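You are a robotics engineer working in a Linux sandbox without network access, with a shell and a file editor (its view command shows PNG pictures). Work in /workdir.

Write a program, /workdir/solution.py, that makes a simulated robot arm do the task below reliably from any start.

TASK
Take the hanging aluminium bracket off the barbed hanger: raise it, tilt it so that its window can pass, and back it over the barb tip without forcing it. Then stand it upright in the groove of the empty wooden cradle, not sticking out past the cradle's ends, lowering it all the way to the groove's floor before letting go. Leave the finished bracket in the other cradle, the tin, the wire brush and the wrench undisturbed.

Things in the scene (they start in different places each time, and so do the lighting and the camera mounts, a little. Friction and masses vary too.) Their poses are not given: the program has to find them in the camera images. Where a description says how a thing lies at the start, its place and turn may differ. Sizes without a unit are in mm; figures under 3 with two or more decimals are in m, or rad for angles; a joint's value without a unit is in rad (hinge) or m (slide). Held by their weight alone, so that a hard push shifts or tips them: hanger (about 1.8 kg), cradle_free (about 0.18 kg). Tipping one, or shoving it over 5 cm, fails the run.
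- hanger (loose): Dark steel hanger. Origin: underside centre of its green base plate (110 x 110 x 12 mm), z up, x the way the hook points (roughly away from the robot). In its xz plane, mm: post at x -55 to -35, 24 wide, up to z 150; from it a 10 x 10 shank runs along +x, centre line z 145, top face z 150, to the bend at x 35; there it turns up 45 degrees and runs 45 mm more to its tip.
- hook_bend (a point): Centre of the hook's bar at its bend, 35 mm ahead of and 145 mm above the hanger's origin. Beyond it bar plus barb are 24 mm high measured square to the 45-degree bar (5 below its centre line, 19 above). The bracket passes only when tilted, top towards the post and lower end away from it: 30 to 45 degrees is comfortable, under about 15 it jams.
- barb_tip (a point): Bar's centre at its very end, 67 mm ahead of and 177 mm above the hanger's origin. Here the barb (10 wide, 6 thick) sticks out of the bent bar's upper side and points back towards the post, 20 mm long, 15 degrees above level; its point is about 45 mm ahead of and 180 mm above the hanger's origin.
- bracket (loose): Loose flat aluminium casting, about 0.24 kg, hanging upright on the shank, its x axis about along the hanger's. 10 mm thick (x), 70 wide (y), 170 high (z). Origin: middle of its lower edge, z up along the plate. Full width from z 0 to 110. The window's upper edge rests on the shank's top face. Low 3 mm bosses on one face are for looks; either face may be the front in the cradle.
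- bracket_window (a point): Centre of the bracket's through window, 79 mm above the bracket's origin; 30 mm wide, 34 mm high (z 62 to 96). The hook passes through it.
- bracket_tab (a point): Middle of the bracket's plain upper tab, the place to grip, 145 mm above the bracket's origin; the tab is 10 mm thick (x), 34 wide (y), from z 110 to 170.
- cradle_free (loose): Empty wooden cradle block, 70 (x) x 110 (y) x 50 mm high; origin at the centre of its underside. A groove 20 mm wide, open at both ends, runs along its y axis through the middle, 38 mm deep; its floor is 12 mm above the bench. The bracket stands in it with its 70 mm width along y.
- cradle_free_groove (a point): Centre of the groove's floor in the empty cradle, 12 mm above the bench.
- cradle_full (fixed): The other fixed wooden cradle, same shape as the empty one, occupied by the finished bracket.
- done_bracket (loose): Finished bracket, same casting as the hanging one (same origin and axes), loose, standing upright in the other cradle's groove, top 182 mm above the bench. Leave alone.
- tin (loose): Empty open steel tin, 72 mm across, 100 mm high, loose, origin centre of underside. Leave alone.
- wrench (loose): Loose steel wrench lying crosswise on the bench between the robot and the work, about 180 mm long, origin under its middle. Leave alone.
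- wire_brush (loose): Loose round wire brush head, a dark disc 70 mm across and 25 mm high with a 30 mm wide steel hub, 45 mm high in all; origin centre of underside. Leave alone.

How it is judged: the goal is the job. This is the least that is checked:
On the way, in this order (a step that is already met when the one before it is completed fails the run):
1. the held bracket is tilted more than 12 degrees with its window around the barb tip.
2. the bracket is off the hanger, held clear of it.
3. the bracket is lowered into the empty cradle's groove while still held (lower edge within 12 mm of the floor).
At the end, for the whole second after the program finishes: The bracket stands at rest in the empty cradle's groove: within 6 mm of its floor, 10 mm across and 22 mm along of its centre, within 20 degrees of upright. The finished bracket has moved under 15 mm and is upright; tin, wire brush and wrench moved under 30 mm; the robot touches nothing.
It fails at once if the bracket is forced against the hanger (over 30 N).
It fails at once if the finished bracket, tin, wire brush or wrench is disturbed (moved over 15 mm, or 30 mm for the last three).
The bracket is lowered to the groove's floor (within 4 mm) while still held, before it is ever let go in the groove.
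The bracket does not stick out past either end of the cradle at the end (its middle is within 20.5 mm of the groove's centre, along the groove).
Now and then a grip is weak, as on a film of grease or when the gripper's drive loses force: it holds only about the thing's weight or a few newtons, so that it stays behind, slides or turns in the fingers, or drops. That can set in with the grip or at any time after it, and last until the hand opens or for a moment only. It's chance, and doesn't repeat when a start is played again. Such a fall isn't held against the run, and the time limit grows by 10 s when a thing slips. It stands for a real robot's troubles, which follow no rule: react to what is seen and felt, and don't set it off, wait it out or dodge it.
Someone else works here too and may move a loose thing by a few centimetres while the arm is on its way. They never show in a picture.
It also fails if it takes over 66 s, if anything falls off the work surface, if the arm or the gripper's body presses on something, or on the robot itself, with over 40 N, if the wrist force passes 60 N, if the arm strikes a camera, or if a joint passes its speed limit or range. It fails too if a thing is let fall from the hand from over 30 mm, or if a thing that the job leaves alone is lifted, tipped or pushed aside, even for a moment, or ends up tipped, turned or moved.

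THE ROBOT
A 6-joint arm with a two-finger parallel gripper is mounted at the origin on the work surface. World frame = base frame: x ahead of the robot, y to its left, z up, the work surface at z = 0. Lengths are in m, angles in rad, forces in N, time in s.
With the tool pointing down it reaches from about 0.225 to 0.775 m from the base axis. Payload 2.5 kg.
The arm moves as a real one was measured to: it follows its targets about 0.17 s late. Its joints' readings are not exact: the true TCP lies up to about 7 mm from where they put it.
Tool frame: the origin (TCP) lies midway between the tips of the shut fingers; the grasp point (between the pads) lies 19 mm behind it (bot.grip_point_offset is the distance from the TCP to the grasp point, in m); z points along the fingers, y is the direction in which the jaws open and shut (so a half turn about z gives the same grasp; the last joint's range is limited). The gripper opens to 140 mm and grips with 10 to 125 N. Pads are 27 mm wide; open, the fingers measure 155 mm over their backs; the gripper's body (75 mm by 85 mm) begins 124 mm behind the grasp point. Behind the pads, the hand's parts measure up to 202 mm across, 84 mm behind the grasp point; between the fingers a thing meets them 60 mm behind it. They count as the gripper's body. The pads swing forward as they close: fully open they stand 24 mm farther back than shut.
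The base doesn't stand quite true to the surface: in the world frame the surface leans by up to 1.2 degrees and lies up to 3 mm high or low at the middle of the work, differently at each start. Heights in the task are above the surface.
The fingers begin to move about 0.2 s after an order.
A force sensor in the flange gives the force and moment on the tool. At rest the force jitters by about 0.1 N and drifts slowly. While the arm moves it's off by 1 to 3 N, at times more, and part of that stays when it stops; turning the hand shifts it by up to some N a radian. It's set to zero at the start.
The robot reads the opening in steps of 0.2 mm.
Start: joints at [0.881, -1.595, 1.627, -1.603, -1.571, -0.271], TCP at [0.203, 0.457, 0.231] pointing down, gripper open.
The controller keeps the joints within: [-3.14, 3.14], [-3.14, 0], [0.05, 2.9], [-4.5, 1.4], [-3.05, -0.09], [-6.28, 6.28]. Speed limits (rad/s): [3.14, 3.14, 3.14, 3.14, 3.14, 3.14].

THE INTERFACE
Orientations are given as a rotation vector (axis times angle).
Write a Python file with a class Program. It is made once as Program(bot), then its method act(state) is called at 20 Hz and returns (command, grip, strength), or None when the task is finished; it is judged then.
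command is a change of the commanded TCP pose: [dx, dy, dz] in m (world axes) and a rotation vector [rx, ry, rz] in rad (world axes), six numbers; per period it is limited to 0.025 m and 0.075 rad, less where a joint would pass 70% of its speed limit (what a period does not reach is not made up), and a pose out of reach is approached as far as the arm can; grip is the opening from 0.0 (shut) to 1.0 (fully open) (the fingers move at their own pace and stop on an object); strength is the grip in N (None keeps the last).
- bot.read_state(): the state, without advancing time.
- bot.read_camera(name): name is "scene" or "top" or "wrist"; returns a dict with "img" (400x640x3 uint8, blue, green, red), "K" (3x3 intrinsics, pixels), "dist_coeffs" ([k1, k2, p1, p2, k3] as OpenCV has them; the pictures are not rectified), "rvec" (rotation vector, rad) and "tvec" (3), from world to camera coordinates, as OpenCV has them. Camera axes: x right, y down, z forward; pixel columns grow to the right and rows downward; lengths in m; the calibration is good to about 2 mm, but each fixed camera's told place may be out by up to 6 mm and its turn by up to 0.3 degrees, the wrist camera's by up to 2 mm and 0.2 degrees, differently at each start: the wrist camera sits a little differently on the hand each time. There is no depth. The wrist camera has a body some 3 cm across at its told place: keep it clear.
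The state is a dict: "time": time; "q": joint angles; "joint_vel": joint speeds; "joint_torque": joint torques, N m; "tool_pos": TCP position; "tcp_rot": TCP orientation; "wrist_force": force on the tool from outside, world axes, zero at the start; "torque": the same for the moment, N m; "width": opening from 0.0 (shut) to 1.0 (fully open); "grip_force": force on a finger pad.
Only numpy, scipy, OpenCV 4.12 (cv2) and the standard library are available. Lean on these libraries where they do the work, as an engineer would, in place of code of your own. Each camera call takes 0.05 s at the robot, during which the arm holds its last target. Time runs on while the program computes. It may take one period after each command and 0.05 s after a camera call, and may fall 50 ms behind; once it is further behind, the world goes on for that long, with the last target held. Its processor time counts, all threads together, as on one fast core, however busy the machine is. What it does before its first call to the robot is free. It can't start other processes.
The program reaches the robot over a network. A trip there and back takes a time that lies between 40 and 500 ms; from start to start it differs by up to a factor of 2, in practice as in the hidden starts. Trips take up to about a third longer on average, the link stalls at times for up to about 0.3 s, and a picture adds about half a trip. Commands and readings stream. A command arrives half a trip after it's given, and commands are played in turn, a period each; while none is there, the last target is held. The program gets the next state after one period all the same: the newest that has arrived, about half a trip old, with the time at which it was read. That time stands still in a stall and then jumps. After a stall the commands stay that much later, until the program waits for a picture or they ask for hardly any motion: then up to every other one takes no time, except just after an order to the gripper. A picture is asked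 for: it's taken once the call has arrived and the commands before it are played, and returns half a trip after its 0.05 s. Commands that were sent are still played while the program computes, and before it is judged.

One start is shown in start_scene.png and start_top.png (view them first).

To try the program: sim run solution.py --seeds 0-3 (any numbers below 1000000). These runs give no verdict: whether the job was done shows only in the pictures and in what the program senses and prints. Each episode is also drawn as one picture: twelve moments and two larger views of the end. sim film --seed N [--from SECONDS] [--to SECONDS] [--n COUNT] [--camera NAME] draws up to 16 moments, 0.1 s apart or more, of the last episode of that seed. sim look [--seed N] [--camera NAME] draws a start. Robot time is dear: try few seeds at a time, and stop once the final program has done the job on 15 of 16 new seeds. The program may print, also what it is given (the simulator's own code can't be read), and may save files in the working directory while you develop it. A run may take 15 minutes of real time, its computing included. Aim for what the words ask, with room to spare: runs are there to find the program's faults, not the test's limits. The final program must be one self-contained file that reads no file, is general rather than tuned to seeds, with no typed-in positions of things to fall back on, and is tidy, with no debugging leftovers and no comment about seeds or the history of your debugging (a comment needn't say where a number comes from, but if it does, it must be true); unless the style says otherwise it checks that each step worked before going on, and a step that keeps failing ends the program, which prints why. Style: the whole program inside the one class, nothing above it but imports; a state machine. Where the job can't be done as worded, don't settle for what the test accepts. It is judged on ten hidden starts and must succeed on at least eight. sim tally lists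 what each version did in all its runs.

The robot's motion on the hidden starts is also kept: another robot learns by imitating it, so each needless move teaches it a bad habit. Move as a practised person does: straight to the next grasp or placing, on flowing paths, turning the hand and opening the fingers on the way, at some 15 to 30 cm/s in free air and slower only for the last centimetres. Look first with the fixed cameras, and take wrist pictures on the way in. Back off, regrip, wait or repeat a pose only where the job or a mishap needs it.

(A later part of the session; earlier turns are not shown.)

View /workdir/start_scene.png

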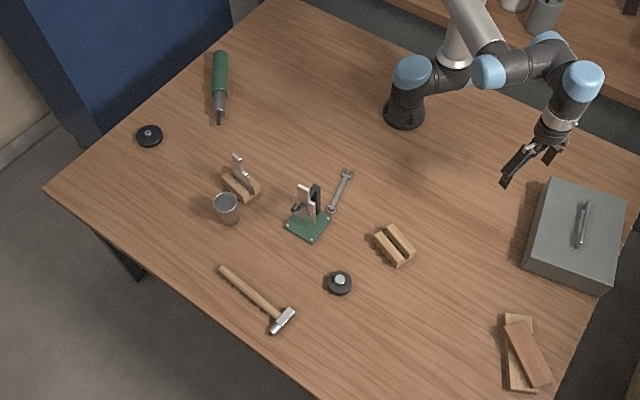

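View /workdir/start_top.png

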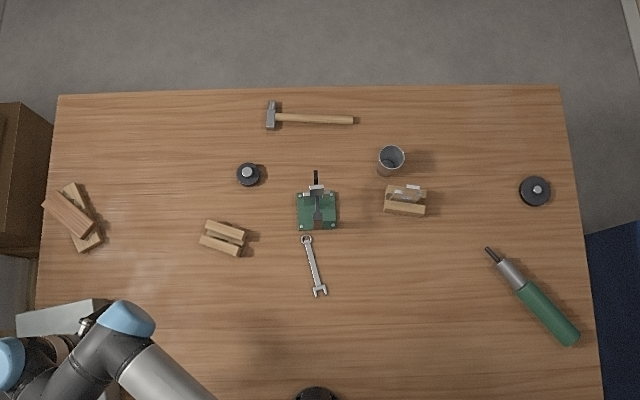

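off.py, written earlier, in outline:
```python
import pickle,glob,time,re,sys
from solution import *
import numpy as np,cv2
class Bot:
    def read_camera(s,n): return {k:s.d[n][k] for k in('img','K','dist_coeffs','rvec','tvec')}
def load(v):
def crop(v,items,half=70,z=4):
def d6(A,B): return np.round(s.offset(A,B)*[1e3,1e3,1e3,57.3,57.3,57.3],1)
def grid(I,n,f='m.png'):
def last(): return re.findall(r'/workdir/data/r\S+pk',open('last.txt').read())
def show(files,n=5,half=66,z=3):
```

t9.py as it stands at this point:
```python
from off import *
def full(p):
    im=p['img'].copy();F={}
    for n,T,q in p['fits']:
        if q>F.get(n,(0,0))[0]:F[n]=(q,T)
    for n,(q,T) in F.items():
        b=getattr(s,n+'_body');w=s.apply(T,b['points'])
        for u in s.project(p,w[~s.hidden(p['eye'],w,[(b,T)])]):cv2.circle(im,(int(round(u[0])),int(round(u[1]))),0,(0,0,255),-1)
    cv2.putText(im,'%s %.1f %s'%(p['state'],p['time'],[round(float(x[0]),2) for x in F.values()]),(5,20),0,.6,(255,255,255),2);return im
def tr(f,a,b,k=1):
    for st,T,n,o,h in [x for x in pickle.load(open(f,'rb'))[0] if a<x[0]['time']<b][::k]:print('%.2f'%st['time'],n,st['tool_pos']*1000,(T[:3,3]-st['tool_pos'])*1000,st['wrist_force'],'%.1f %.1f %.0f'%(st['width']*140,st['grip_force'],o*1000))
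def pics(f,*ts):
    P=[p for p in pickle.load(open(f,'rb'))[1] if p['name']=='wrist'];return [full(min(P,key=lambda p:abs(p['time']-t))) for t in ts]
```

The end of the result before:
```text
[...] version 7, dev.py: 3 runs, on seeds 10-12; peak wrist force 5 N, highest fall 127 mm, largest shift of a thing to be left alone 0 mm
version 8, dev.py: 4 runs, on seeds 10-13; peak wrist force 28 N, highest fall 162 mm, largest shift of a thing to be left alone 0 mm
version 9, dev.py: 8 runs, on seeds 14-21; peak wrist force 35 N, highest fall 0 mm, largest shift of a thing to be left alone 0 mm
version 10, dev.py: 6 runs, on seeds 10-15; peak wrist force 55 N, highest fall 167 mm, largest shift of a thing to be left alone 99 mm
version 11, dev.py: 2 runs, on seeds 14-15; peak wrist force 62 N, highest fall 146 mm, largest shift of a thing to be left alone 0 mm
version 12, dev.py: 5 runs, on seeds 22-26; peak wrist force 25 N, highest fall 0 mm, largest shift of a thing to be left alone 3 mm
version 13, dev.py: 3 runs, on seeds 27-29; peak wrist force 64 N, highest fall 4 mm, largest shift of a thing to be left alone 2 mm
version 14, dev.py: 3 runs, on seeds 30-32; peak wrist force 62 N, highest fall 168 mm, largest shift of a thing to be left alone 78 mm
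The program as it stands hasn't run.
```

```bash
cd /workdir && sed -n 266,284p solution.py; echo ......; sed -n 765,798p solution.py; cat drop4.txt | grep -v "^  " | head -80
```

```bash
cd /workdir && cat > t10.py <<'E'
from off import *
import os
fs=sorted(glob.glob('data/r*.pk'))[-36:]
for f in fs:
    try: l,P=pickle.load(open(f,'rb'))
    except: continue
    a=[p for p in P if p['state']=='align'];t=[p for p in P if p['state']=='tilt']
    if not a or not t or a[0]['ctx']['leaning']: continue
    top=[p for p in P if p['state']=='approach'][0]['ctx']
    p=a[0];c=[x for x in p['fits'] if x[0]=='cradle']
    if not c: continue
    C=c[-1][1];H=p['ctx']['hanger'];C0=p['ctx']['cradle'];H0=top['hanger']
    plane=H[2,3]-(H[:2,2]@(C[:2,3]-H[:2,3]))/H[2,2]
    lo=[x[0] for x in l if x[2] in('lower',)]
    print(f[-12:],'Cz %.1f C0 %.1f | H %.1f H0 %.1f | plane err %.1f  top err %.1f  delta err %.1f  Hz err %.1f dist %.0f shift %.0f'%tuple(1000*np.array([C[2,3],C0[2,3],H[2,3],H0[2,3],C[2,3]-plane,C[2,3]-C0[2,3],C[2,3]-C0[2,3]-H[2,3]+H0[2,3],C[2,3]-H[2,3],np.linalg.norm(C[:2,3]-H[:2,3]),np.linalg.norm(C[:2,3]-C0[:2,3])])), 'floor', round(1000*((s.pose(min(lo,key=lambda x:x['tool_pos'][2])['tool_pos'],lo[-1]['tcp_rot'])@p['ctx']['held'])[2,3]-C[2,3]),1) if lo else None)
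E
python3 t10.py
```

```text
        """Carry the held bracket from wherever it is to above the groove."""
        if self.distance_to(self.in_cradle(0)) > .05:
            up = self.shifted(self.target, max(self.CARRY_Z + .075 - (self.target @ self.held @ (0, 0, .075, 1))[2], 0))
            path = [(up, self.FAST, .03), *self.down_to_cradle()]
        else:
            path = [(self.shifted(self.target, .02), self.NEAR, .01), (self.in_cradle(self.READY_Z + .02), self.NEAR, 0)]
        if not (yield from self.follow(path, self.pushed(15))):
            return self.retry("the carried bracket slipped or met something", "regain")
        yield from self.settle()
        return "align"

    def let_go(self):
        """The bracket has fallen. Above the cradle it may have fallen into the groove."""
        self.held, self.opening, self.laid_down = None, max(self.opening, self.OPENING), False
        if self.distance_to(self.cradle) > .06 or self.leaning:
            return "search_bench"
        yield from self.follow([(self.cradle @ self.pose((0, 0, .225)) @ self.DOWN, self.FAST, 0)])
        yield from self.settle()
        return "inspect"
......
        points = self.MAP_LO + np.argwhere((labels == sizes.argmax()) & (new > 0)) * .002
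        axis = np.linalg.eigh(np.cov(points.T))[1][:, 1]
        return self.pose((*points.mean(0), 0), (0, 0, np.arctan2(axis[1], axis[0])))

    def find_fallen(self, view):
        """The bracket at the glint in a wrist picture: flat, propped up, on top of something, or on an edge."""
        others = [(self.hanger_body, self.hanger), (self.cradle_body, self.cradle)]
        # Each way to rest: the bracket's turn, the middle of its upward faces, and that point's height.
        face, top, side = np.array([(.005, 0, .078), (0, 0, .14), (0, .029, .085)])
        rests = [((0, p - np.pi / 2, 0), face, .011 + abs(np.sin(p)) * (.078 if p > 0 else .092))
                 for p in (0, .12, -.12, .3, -.3, .5, -.5, .75)]
        rests += [((0, -np.pi / 2, 0), face, .06), (np.ones(3) * 2 * np.pi / 27 ** .5, side, .064)]
        rests += [(self.rotvec(self.pose(turn=(0, 0, np.pi / 2)) @ self.pose(turn=(0, -p, 0))), top, .14 * np.cos(p)) for p in (0, .25, .5)]
        ray = self.first_view["eye"] - self.glint[:3, 3]
        fits = []
        for turn, middle, height in rests[:1] if self.laid_down else rests:
            for flip in (0, np.pi):
                T = self.pose(ray / ray[2] * height) @ self.glint @ self.pose(turn=(0, 0, flip)) @ self.pose(turn=turn) @ self.pose(-middle)
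                T = self.search(view, self.bracket_body, T, (.03, .03, 0), .003, self.turns(2, 27, 3), others, middle, True)
                T, agreement = self.fit(view, self.bracket_body, T, (.006, .006, .006, .06, .06, .06), others, middle)
                fits.append((agreement + .5 * self.metal(view, T), T))
        score, T = max(fits, key=lambda f: f[0])
        return T if score > .8 else None

    def map_obstacles(self, top, scene):
        """List the known bodies, and map the heights up to which both cameras see anything else."""
        self.bodies = [(self.hanger_body, self.hanger), (self.cradle_body, self.cradle)]
        for T, occupied in self.find_cradles(self.first_view, 6):
            if occupied:
                self.bodies += [(self.cradle_body, T), (self.bracket_body, T @ self.pose((0, 0, self.FLOOR_Z)))]
        masks = []
        for view in (top, scene):
            odd = np.log(view["smooth"] / (cv2.medianBlur(view["img"], 61) + 25.0))
            mask = (abs(odd[..., 0] - odd[..., 2]) > .13) | (abs(odd[..., 1] - odd[..., 2]) > .1) | (odd.mean(-1) > .13)
seed 27: ran (14.99 s, 0.49 s of it while the program computed)
seed 28: stopped at 29.66 s: the force at the wrist passed 60 N (29.66 s, 2.66 s of it while the program computed)
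seed 29: ran (24.52 s, 0.6 s of it while the program computed)
seed 27 drawn, picture: /workdir/pics/film_71_27.png
seed 28 drawn, picture: /workdir/pics/film_71_28.png
seed 29 drawn, picture: /workdir/pics/film_71_29.png
3 run
```

```text
Traceback (most recent call last):
  File "/workdir/t10.py", line 8, in <module>
    if not a or not t or a[0]['ctx']['leaning']: continue
                         ~~~~~~~~~~~^^^^^^^^^^^
KeyError: 'leaning'
```

```bash
cd /workdir && sed -i "s/a\[0\]\['ctx'\]\['leaning'\]/a[0]['ctx'].get('leaning')/; s/\[-36:\]/[-48:]/" t10.py && python3 t10.py
```

```text
4251.5915.pk Cz 2.9 C0 -1.7 | H 3.1 H0 -1.9 | plane err -0.1  top err 4.7  delta err -0.3  Hz err -0.1 dist 210 shift 13 floor 12.5
4251.7168.pk Cz 1.6 C0 0.8 | H -5.7 H0 -3.1 | plane err 4.1  top err 0.7  delta err 3.3  Hz err 7.2 dist 354 shift 26 floor 8.2
4251.7400.pk Cz 3.6 C0 1.3 | H 6.2 H0 -2.7 | plane err -2.2  top err 2.3  delta err -6.6  Hz err -2.6 dist 317 shift 3 floor None
4251.8020.pk Cz 6.6 C0 0.2 | H 2.9 H0 -0.6 | plane err 0.5  top err 6.4  delta err 3.0  Hz err 3.7 dist 281 shift 3 floor 14.6
4430.8028.pk Cz 1.4 C0 0.8 | H -4.9 H0 -3.1 | plane err 4.8  top err 0.6  delta err 2.4  Hz err 6.3 dist 354 shift 26 floor 9.8
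4430.8038.pk Cz 4.8 C0 1.3 | H 6.2 H0 -2.7 | plane err -0.4  top err 3.4  delta err -5.5  Hz err -1.4 dist 318 shift 3 floor 15.0
4443.3344.pk Cz 8.6 C0 -0.3 | H 4.5 H0 -0.2 | plane err 8.5  top err 8.9  delta err 4.2  Hz err 4.1 dist 644 shift 5 floor 9.5
4446.7260.pk Cz 8.1 C0 0.3 | H -0.7 H0 0.9 | plane err 4.3  top err 7.8  delta err 9.5  Hz err 8.8 dist 447 shift 3 floor 14.5
4447.7952.pk Cz 3.8 C0 0.1 | H 3.1 H0 -0.4 | plane err 4.6  top err 3.7  delta err 0.2  Hz err 0.7 dist 603 shift 5 floor 11.2
4450.3682.pk Cz 0.3 C0 0.7 | H 3.3 H0 1.5 | plane err -0.9  top err -0.4  delta err -2.1  Hz err -2.9 dist 377 shift 3 floor 19.6
6968_6896.pk Cz 4.8 C0 -2.2 | H 1.3 H0 -2.0 | plane err 2.4  top err 7.0  delta err 3.7  Hz err 3.6 dist 241 shift 5 floor 58.1
7814_8974.pk Cz -0.6 C0 -1.1 | H -1.6 H0 1.1 | plane err 9.2  top err 0.5  delta err 3.1  Hz err 1.0 dist 447 shift 10 floor 16.1
4908_9530.pk Cz 1.8 C0 -2.2 | H 0.7 H0 0.2 | plane err 6.1  top err 4.0  delta err 3.5  Hz err 1.2 dist 346 shift 9 floor 8.0
.5381_867.pk Cz -1.8 C0 -0.9 | H 2.7 H0 0.7 | plane err -1.6  top err -0.9  delta err -2.9  Hz err -4.5 dist 405 shift 11 floor 10.8
6348_7648.pk Cz 6.5 C0 -0.9 | H -0.9 H0 -1.3 | plane err 4.1  top err 7.4  delta err 7.0  Hz err 7.4 dist 246 shift 12 floor 7.7
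6586_5348.pk Cz 7.9 C0 -1.7 | H 6.0 H0 0.2 | plane err 1.1  top err 9.6  delta err 3.8  Hz err 1.8 dist 195 shift 29 floor 12.8
3539_7166.pk Cz 9.5 C0 -1.6 | H 5.1 H0 -3.1 | plane err 2.4  top err 11.1  delta err 3.0  Hz err 4.5 dist 566 shift 36 floor 9.5
1075_1804.pk Cz -0.7 C0 -1.4 | H 3.3 H0 0.7 | plane err -3.6  top err 0.7  delta err -1.9  Hz err -4.0 dist 256 shift 6 floor 14.0
9637_9539.pk Cz 6.4 C0 1.9 | H 0.0 H0 0.7 | plane err -0.8  top err 4.5  delta err 5.2  Hz err 6.4 dist 565 shift 24 floor 16.4
9536_1548.pk Cz 4.3 C0 0.2 | H 4.5 H0 -1.1 | plane err 12.2  top err 4.1  delta err -1.5  Hz err -0.2 dist 664 shift 6 floor 8.6
6915_6112.pk Cz 8.1 C0 0.7 | H 6.4 H0 -1.2 | plane err 2.6  top err 7.4  delta err -0.2  Hz err 1.7 dist 317 shift 8 floor 11.6
7336_5366.pk Cz 3.7 C0 -2.2 | H 2.2 H0 -2.0 | plane err 0.8  top err 5.8  delta err 1.6  Hz err 1.5 dist 240 shift 4 floor 6.7
5785_8119.pk Cz 1.7 C0 -2.2 | H 0.9 H0 0.2 | plane err 6.1  top err 4.0  delta err 3.3  Hz err 0.9 dist 346 shift 9 floor 6.7
6311_6445.pk Cz 7.3 C0 0.3 | H 6.4 H0 -2.1 | plane err -4.0  top err 7.0  delta err -1.5  Hz err 0.9 dist 243 shift 30 floor 14.5
7255_8477.pk Cz 3.4 C0 1.2 | H 3.5 H0 -1.9 | plane err 6.2  top err 2.2  delta err -3.2  Hz err -0.1 dist 409 shift 30 floor 10.1
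7569_8223.pk Cz 2.2 C0 -2.1 | H -0.4 H0 -2.8 | plane err 1.1  top err 4.3  delta err 2.0  Hz err 2.6 dist 191 shift 5 floor 12.6
7665_2214.pk Cz 3.5 C0 -3.1 | H 4.7 H0 -0.1 | plane err 0.9  top err 6.6  delta err 1.8  Hz err -1.2 dist 162 shift 9 floor 11.0
5618_6185.pk Cz 4.3 C0 0.3 | H 1.9 H0 -1.4 | plane err -1.7  top err 4.0  delta err 0.7  Hz err 2.4 dist 438 shift 14 floor 15.7
2172_4844.pk Cz 9.2 C0 -0.3 | H 6.0 H0 -0.8 | plane err 0.3  top err 9.5  delta err 2.7  Hz err 3.2 dist 171 shift 6 floor 12.3
2178_9637.pk Cz 8.8 C0 -1.2 | H 7.7 H0 -0.9 | plane err -3.1  top err 10.1  delta err 1.4  Hz err 1.1 dist 321 shift 33 floor 25.8
```

```bash
cd /workdir && sed -n 1,400p drop4.txt | head -20; cat > t11.py <<'E'
from t9 import *
f=glob.glob('data/*2178_9637.pk')[0]
l,P=pickle.load(open(f,'rb'))
for p in P:
    if p['name']=='wrist':
        print(p['state'],p['time'])
        for n,T,q in p['fits']:
            ref=p['tool']@p['ctx']['held'] if n=='bracket' and p['ctx']['held'] is not None else p['ctx'][n]
            print('   ',n,d6(ref,T),round(q,2))
tr(f,6,15,2)
E
python3 t11.py
```

```text
seed 27: ran (14.99 s, 0.49 s of it while the program computed)
  peaks (forces smoothed over 0.04 s; joint_speed as a share of its limit): {'wrist_N': 59.86, 'joint_speed': 0.47}; upsets: ['cradle_free was moved 32 mm at 9.0 s']
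  printed:
    /workdir/data/r1799215718.2178_9637.pk
    [0.0] survey
    [0.0] approach
          hanger [4.3, 1.3, 7.7, -0.5, -1.2, -1.1] 0.74
          bracket [18.0, 2.2, 8.0, -0.2, -1.5, 2.0] 0.88
    [2.4] grasp
          hanger [-0.2, -0.1, 0.9, 0.0, -0.2, 0.2] 0.81
          bracket [0.2, -0.5, 1.0, -0.3, 0.3, -3.1] 0.7
    [3.9] tilt
          bracket [-0.4, 0.0, 1.5, 0.0, 0.0, 0.0] 0.75
    [5.3] unhook
    drop at 5.989335723026548
    [6.5] carry
    [9.2] align
          bracket [0.4, 2.5, 0.4, 0.6, -0.0, -0.0] 0.63
          cradle [-30.0, 14.3, 10.3, 0.7, -0.9, 0.2] 0.83
    [9.2] lower
approach 2.4333
    hanger [ 4.3  1.3  7.7 -0.5 -1.2 -1.1] 0.74
    bracket [18.   2.2  8.  -0.2 -1.5  2. ] 0.88
grasp 3.8833
    hanger [-0.2 -0.1  0.9  0.  -0.2  0.2] 0.81
    bracket [ 0.2 -0.5  1.  -0.3  0.3 -3.1] 0.7
tilt 5.325
    bracket [-0.4  0.   1.5  0.   0.   0. ] 0.75
align 9.1583
    bracket [ 0.4  2.5  0.4  0.6 -0.  -0. ] 0.63
    cradle [-30.   14.3  10.3   0.7  -0.9   0.2] 0.83
lower 9.5583
    bracket [-1.1 -0.1 -8.6  0.   0.1  0. ] 0.45
    cradle [ 0.3  0.2  0.8  0.   0.  -0.1] 0.81
align 10.0583
    bracket [ 0.6 -0.2 -1.4 -0.   0.1 -0. ] 0.64
    cradle [ 0.2 -0.2  1.3 -0.  -0.   0. ] 0.86
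lower 12.1583
    bracket [ 0.2  0.5 -1.6  0.3  0.2  0. ] 0.73
    cradle [-0.5 -0.1 -0.6 -0.  -0.   0.1] 0.72
inspect 13.275
    cradle [ 0.6 -0.1 -2.4  0.   0.   0. ] 0.78
    bracket [ 244.3 -188.7  -44.1   -0.4    0.7   -4.9] 0.88
    bracket [ 242.3 -181.1  -44.3   -0.5    1.6   -7.3] 0.65
    bracket [ 244.4 -188.8  -43.9   -0.4    0.7   -5. ] 0.87
    bracket [ 240.4 -183.4  -44.5    0.2   10.4   -4.7] 0.3
    bracket [ 249.2 -188.6  -44.6   -1.1   -6.7   -3.3] 0.35
    bracket [ 238.7 -178.   -44.2    0.1   11.1   -4.7] 0.24
    bracket [ 244.5 -187.8  -44.9   -0.9  -11.8   -4.5] 0.35
    bracket [ 237.9 -179.1  -44.1    0.1   13.4   -4.4] 0.25
    bracket [ 249.1 -187.8  -44.3   -0.7  -14.3   -4.5] 0.34
6.01 unhook [464.32 246.5  210.12] [11.02 -2.47 12.09] [-0.36  0.64 -0.27] 9.4 17.0 0
6.10 unhook [467.94 245.68 214.01] [11.43 -2.56 12.55] [ 0.04  0.88 -0.22] 9.4 17.0 0
6.21 unhook [472.27 244.72 218.68] [11.13 -2.49 12.22] [ 0.21  0.44 -0.36] 9.4 17.0 0
6.31 unhook [476.37 243.81 223.16] [11.06 -2.48 12.09] [0.98 0.35 1.44] 13.3 1.1 0
6.41 unhook [480.17 242.99 227.11] [11.3  -2.57 12.48] [-3.47  1.29  0.67] 14.0 3.7 0
6.51 carry [484.36 242.06 231.77] [11.7  -2.66 12.78] [-0.46  0.22  1.71] 14.0 0.1 0
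6.60 carry [488.07 241.2  235.72] [15.48 -3.48 17.23] [-0.3   0.69  0.84] 14.0 0.2 0
6.70 carry [492.51 240.21 240.66] [16.29 -3.72 21.29] [-0.61  0.59  0.97] 14.0 0.1 0
6.81 carry [498.48 238.92 247.01] [13.34 -3.17 23.16] [ 0.01  0.76 -1.44] 12.0 13.2 0
6.91 carry [504.62 237.55 255.39] [ 9.97 -2.53 24.49] [-1.37  1.52 -1.27] 9.2 16.0 0
7.00 carry [508.69 236.67 262.79] [ 9.94 -2.71 31.25] [0.3  0.57 0.57] 9.2 15.0 0
7.11 carry [512.49 235.84 272.32] [11.22 -3.2  39.56] [-0.45  0.54 -0.48] 9.2 15.0 0
7.20 carry [516.01 235.16 282.83] [12.96 -3.98 47.22] [-0.84  0.66 -0.56] 9.2 15.0 0
7.31 carry [521.29 234.09 299.18] [15.81 -8.74 46.5 ] [-0.12  0.66 -0.47] 9.2 15.0 0
7.41 carry [526.71 232.67 316.59] [ 21.97 -19.38  38.42] [-0.46  0.54 -0.74] 9.2 15.0 0
7.50 carry [532.77 229.5  332.26] [ 31.47 -35.02  26.16] [-0.18  1.43 -0.26] 9.2 15.0 0
7.61 carry [542.59 220.68 346.61] [ 38.3  -47.56  11.21] [ 0.61  1.79 -0.  ] 9.2 15.0 0
7.71 carry [555.1  206.55 354.18] [ 42.45 -54.84   2.92] [-0.47  1.59 -0.7 ] 9.2 15.0 0
7.78 carry [564.93 194.44 356.29] [ 49.28 -64.13   0.1 ] [-0.6   0.24 -0.83] 9.2 15.0 0
7.78 carry [564.93 194.44 356.29] [ 65.94 -85.53  -0.62] [-0.6   0.24 -0.83] 9.2 15.0 0
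8.01 carry [593.79 156.87 356.59] [ 53.73 -69.37  -1.63] [ 1.23 -0.33 -1.4 ] 9.2 15.0 0
8.11 carry [599.28 149.69 356.82] [ 64.9  -83.59  -2.57] [-1.54  2.92 -1.18] 9.2 15.0 0
8.21 carry [611.26 134.64 356.75] [ 69.5  -89.82  -5.12] [-0.45  2.12 -1.52] 9.2 15.0 0
8.30 carry [625.27 116.93 356.22] [ 71.02 -91.95 -13.76] [ 0.92  0.69 -1.52] 9.2 15.0 0
8.40 carry [641.61  96.17 355.58] [ 65.61 -85.02 -29.07] [-0.09  1.25 -1.87] 9.2 15.0 0
8.50 carry [658.27  74.94 354.88] [ 55.08 -71.35 -51.37] [ 0.25  0.97 -1.58] 9.2 15.0 0
8.61 carry [676.3   51.96 352.02] [ 38.49 -49.84 -76.09] [ 0.84  0.93 -0.91] 9.2 15.0 0
8.70 carry [690.37  33.83 344.81] [ 24.7  -31.69 -95.87] [ 0.44 -0.6  -0.21] 9.2 15.0 0
8.81 carry [703.22  17.1  329.29] [  12.06  -14.94 -101.49] [ 1.02 -0.54 -0.85] 9.2 15.0 0
8.91 carry [710.69   7.66 308.43] [  4.74  -5.5  -94.97] [ 1.14 -0.16 -1.29] 9.2 15.0 0
9.01 carry [714.18   3.65 283.2 ] [  1.37  -1.48 -81.16] [-0.52  0.66 -1.75] 9.2 15.0 0
9.11 carry [715.3    2.48 257.61] [  0.3   -0.3  -61.48] [-0.4   1.33 -1.98] 9.2 15.0 0
9.52 lower [717.84   1.43 205.76] [ 0. -0.  0.] [-2.73 -1.21 56.61] 9.2 26.3 0
9.82 lower [717.55   1.5  205.94] [ 0.29 -0.06  2.36] [-1.83  0.26  8.81] 9.2 20.3 0
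9.92 lower [717.66   1.48 206.03] [ 0.18 -0.05  8.59] [-0.74  0.7   2.72] 9.2 17.9 0
10.01 lower [717.63   1.49 206.8 ] [ 0.21 -0.06 10.37] [ 0.35  0.67 -2.9 ] 9.2 16.9 0
10.27 lower [717.83   1.44 215.75] [-4.93  3.22  0.86] [-0.22  0.63 -1.5 ] 9.2 16.9 0
10.37 lower [717.63   1.66 216.54] [-14.22   9.19  -1.01] [ 0.37  0.16 -1.96] 9.2 16.9 0
10.47 lower [714.84   3.34 216.34] [-21.2   13.91  -1.92] [ 0.68  0.15 -1.81] 9.2 16.9 0
10.56 lower [708.9    7.22 215.76] [-21.07  13.83  -2.68] [ 1.1   0.54 -1.65] 9.2 16.9 0
10.66 lower [700.35  12.87 214.92] [-12.65   8.39  -6.64] [ 0.14  0.51 -1.99] 9.2 16.9 0
10.76 lower [692.94  17.8  213.87] [-5.16  3.49 -8.3 ] [-0.06  1.39 -1.31] 9.2 16.8 0
10.87 lower [689.21  20.29 210.81] [-1.37  1.02 -7.72] [-0.09  0.18 -1.86] 9.2 16.8 0
10.96 lower [688.17  20.98 207.69] [-0.26  0.36 -7.08] [-0.27  0.82 -1.35] 9.2 16.8 0
11.07 lower [687.85  21.23 204.61] [ 0.13  0.13 -6.48] [ 0.16  1.1  -1.82] 9.2 16.9 0
11.17 lower [687.84  21.33 202.04] [ 0.21  0.05 -6.4 ] [-0.35  0.56 -1.52] 9.2 16.9 0
11.26 lower [687.86  21.36 199.72] [ 0.26  0.05 -6.74] [-0.03  1.03 -1.29] 9.2 16.9 0
11.36 lower [687.92  21.39 197.21] [ 0.37  0.07 -9.93] [ 0.14  0.47 -1.69] 9.2 16.9 0
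11.46 lower [688.02  21.4  194.57] [  0.43   0.12 -13.24] [ 0.26  0.61 -1.48] 9.2 16.9 0
11.56 lower [688.17  21.44 190.52] [  0.45   0.13 -15.14] [ 0.05  0.25 -1.35] 9.2 16.9 0
11.66 lower [688.29  21.49 185.19] [  0.47   0.14 -15.3 ] [-0.43  0.44 -1.6 ] 9.2 16.9 0
11.76 lower [688.44  21.54 179.4 ] [  0.37   0.1  -11.07] [ 0.12  0.52 -1.31] 9.2 16.9 0
11.86 lower [688.54  21.6  173.81] [ 0.3   0.05 -6.68] [ 0.28  0.39 -1.97] 9.2 16.9 0
11.96 lower [688.64  21.67 170.23] [ 0.24 -0.   -4.28] [ 0.18  0.86 -1.77] 9.2 16.9 0
12.06 lower [688.68  21.66 168.19] [ 0.23  0.02 -3.44] [ 0.06  0.73 -1.19] 9.2 17.0 0
12.16 release [689.2   21.83 167.81] [-0.23 -0.08  0.12] [-1.29  2.51 12.88] 9.2 18.7 36
12.47 release [688.98  21.83 168.04] [-0.02 -0.08 -0.11] [-1.03  1.29  2.92] 9.2 17.4 36
12.58 release [688.96  21.81 168.09] [ 0.   -0.06 -0.15] [-1.08  0.72  2.23] 9.2 17.3 36
12.68 release [688.97  21.78 168.04] [-0.05 -0.05  1.45] [-0.39  0.65 -0.25] 15.2 0.0 36
12.78 release [688.97  21.74 167.94] [-0.23 -0.07  7.51] [-0.    0.67 -0.1 ] 35.7 0.0 36
12.88 release [688.89  21.74 168.57] [-0.55 -0.18 20.07] [0.1  0.38 0.11] 36.1 0.0 36
12.97 release [688.73  21.7  171.57] [-0.97 -0.31 36.51] [-0.06  0.85 -0.68] 36.1 0.0 36
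13.07 release [688.49  21.63 179.87] [-1.22 -0.4  44.74] [-0.31  0.45 -0.55] 36.1 0.0 36
13.18 release [688.2   21.49 195.63] [-1.24 -0.34 38.89] [ 0.28  0.09 -0.16] 36.1 0.0 36
13.28 release [687.98  21.3  211.16] [-1.12 -0.17 26.74] [0.31 1.16 0.52] 36.1 0.0 36
```

```bash
cd /workdir && grep -v "^  *\(hanger\|bracket\|cradle\) " last.txt | cut -c1-220; cat > t12.py <<'E'
from t9 import *
f=last()[1]
l,P=pickle.load(open(f,'rb'))
t=l[-1][0]['time'];print(t,l[-1][2]);tr(f,t-1.5,t+1,2)
E
python3 t12.py
```

```text
seed 30: ran (39.98 s, 2.34 s of it while the program computed)
  peaks (forces smoothed over 0.04 s; joint_speed as a share of its limit): {'wrist_N': 20.76, 'joint_speed': 0.42}
  printed:
    /workdir/data/r1799215745.6480_99.pk
    [0.0] survey
    [0.0] approach
    [3.6] grasp
    [5.1] tilt
    6.5 s: the bracket slipped on the hook
    [6.5] rehang
    [7.8] let_hang
    [8.8] approach
    [8.9] grasp
    [10.4] tilt
    [11.8] unhook
    [12.9] carry
    drop at 14.061140593471377
    14.9 s: the carried bracket slipped or met something
    [14.9] regain
    [14.9] let_go
    [14.9] search_bench
    [17.9] view_fallen
    [20.7] pick_up
    [30.9] bring
    [34.0] align
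    [34.0] lower
    [37.2] release
    [38.4] inspect
    END done
seed 31: stopped at 37.82 s: the force at the wrist passed 60 N (37.82 s, 2.22 s of it while the program computed)
  peaks (forces smoothed over 0.04 s; joint_speed as a share of its limit): {'wrist_N': 61.69, 'joint_speed': 0.46}; upsets: ['cradle_free was moved 18 mm at 23.7 s']
  printed:
    /workdir/data/r1799215745.6201_404.pk
    [0.0] survey
    [0.0] approach
    [4.3] grasp
    [5.7] tilt
    [7.1] unhook
    [8.2] carry
    drop at 8.98260071691903
    10.2 s: the carried bracket slipped or met something
    [10.2] regain
    [10.2] let_go
    [10.2] search_bench
    [14.6] view_fallen
    [18.6] pick_up
    [28.9] lay_down
seed 32: ran (37.5 s, 2.03 s of it while the program computed)
  peaks (forces smoothed over 0.04 s; joint_speed as a share of its limit): {'wrist_N': 21.32, 'joint_speed': 0.54}
  printed:
    /workdir/data/r1799215745.7787_3163.pk
    [0.0] survey
    [0.0] approach
    [2.5] grasp
    [4.0] tilt
    [5.5] unhook
    [6.6] carry
    drop at 8.092572609400733
    9.4 s: the carried bracket slipped or met something
    [9.4] regain
    [9.4] let_go
    [9.4] search_bench
    [12.8] view_fallen
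    [17.3] pick_up
    [28.1] bring
    [31.6] align
    [31.6] lower
    [34.7] release
    [35.9] inspect
    END done
seed 30 drawn, picture: /workdir/pics/film_74_30.png
seed 31 drawn, picture: /workdir/pics/film_74_31.png
seed 32 drawn, picture: /workdir/pics/film_74_32.png
3 run
28.8917 pick_up
27.44 pick_up [629.25 -85.04   6.63] [-0.48  0.16 11.54] [-1.42 -3.29  2.96] 66.5 57.9 0
27.54 pick_up [628.6  -84.81   7.33] [ 0.17 -0.07 16.73] [-2.63 -2.89 -2.89] 66.5 57.5 0
27.64 pick_up [628.54 -84.8   11.09] [ 0.23 -0.08 18.85] [-2.48 -3.79 -2.48] 66.5 57.5 0
27.74 pick_up [628.63 -84.83  16.39] [ 0.14 -0.05 19.43] [-2.56 -3.17 -2.46] 66.5 57.5 0
27.84 pick_up [628.64 -84.82  22.07] [ 0.13 -0.06 22.9 ] [-2.31 -3.52 -1.78] 66.5 57.5 0
27.94 pick_up [628.65 -84.84  27.91] [ 0.11 -0.04 32.81] [-2.46 -2.69 -1.89] 66.5 57.5 0
28.04 pick_up [628.59 -84.81  34.28] [ 0.17 -0.07 48.7 ] [-2.75 -2.52 -2.51] 66.5 57.5 0
28.14 pick_up [628.51 -84.79  43.21] [ 0.26 -0.09 66.93] [-3.27 -3.41 -3.08] 66.5 57.5 0
28.24 pick_up [628.56 -84.82  57.31] [ 0.21 -0.06 80.28] [-2.82 -2.91 -2.66] 66.5 57.5 0
28.34 pick_up [628.76 -84.87  77.51] [ 0.01 -0.01 87.52] [-2.44 -2.85 -3.32] 66.5 57.5 0
28.44 pick_up [629.07 -84.99 102.34] [-0.3   0.11 90.14] [-2.49 -3.18 -2.6 ] 66.5 57.5 0
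28.54 pick_up [629.27 -85.05 129.03] [-0.5   0.17 89.64] [-3.33 -3.61 -2.17] 66.5 57.5 0
28.63 pick_up [629.36 -85.09 154.01] [-0.6   0.21 84.78] [-2.72 -1.92 -1.33] 66.5 57.5 0
28.74 pick_up [629.44 -85.11 183.62] [-0.67  0.23 67.97] [-2.52 -3.67 -1.56] 66.5 57.5 0
28.84 pick_up [629.48 -85.12 209.44] [-0.72  0.24 47.76] [-2.41 -2.92 -1.44] 66.5 57.5 0
```

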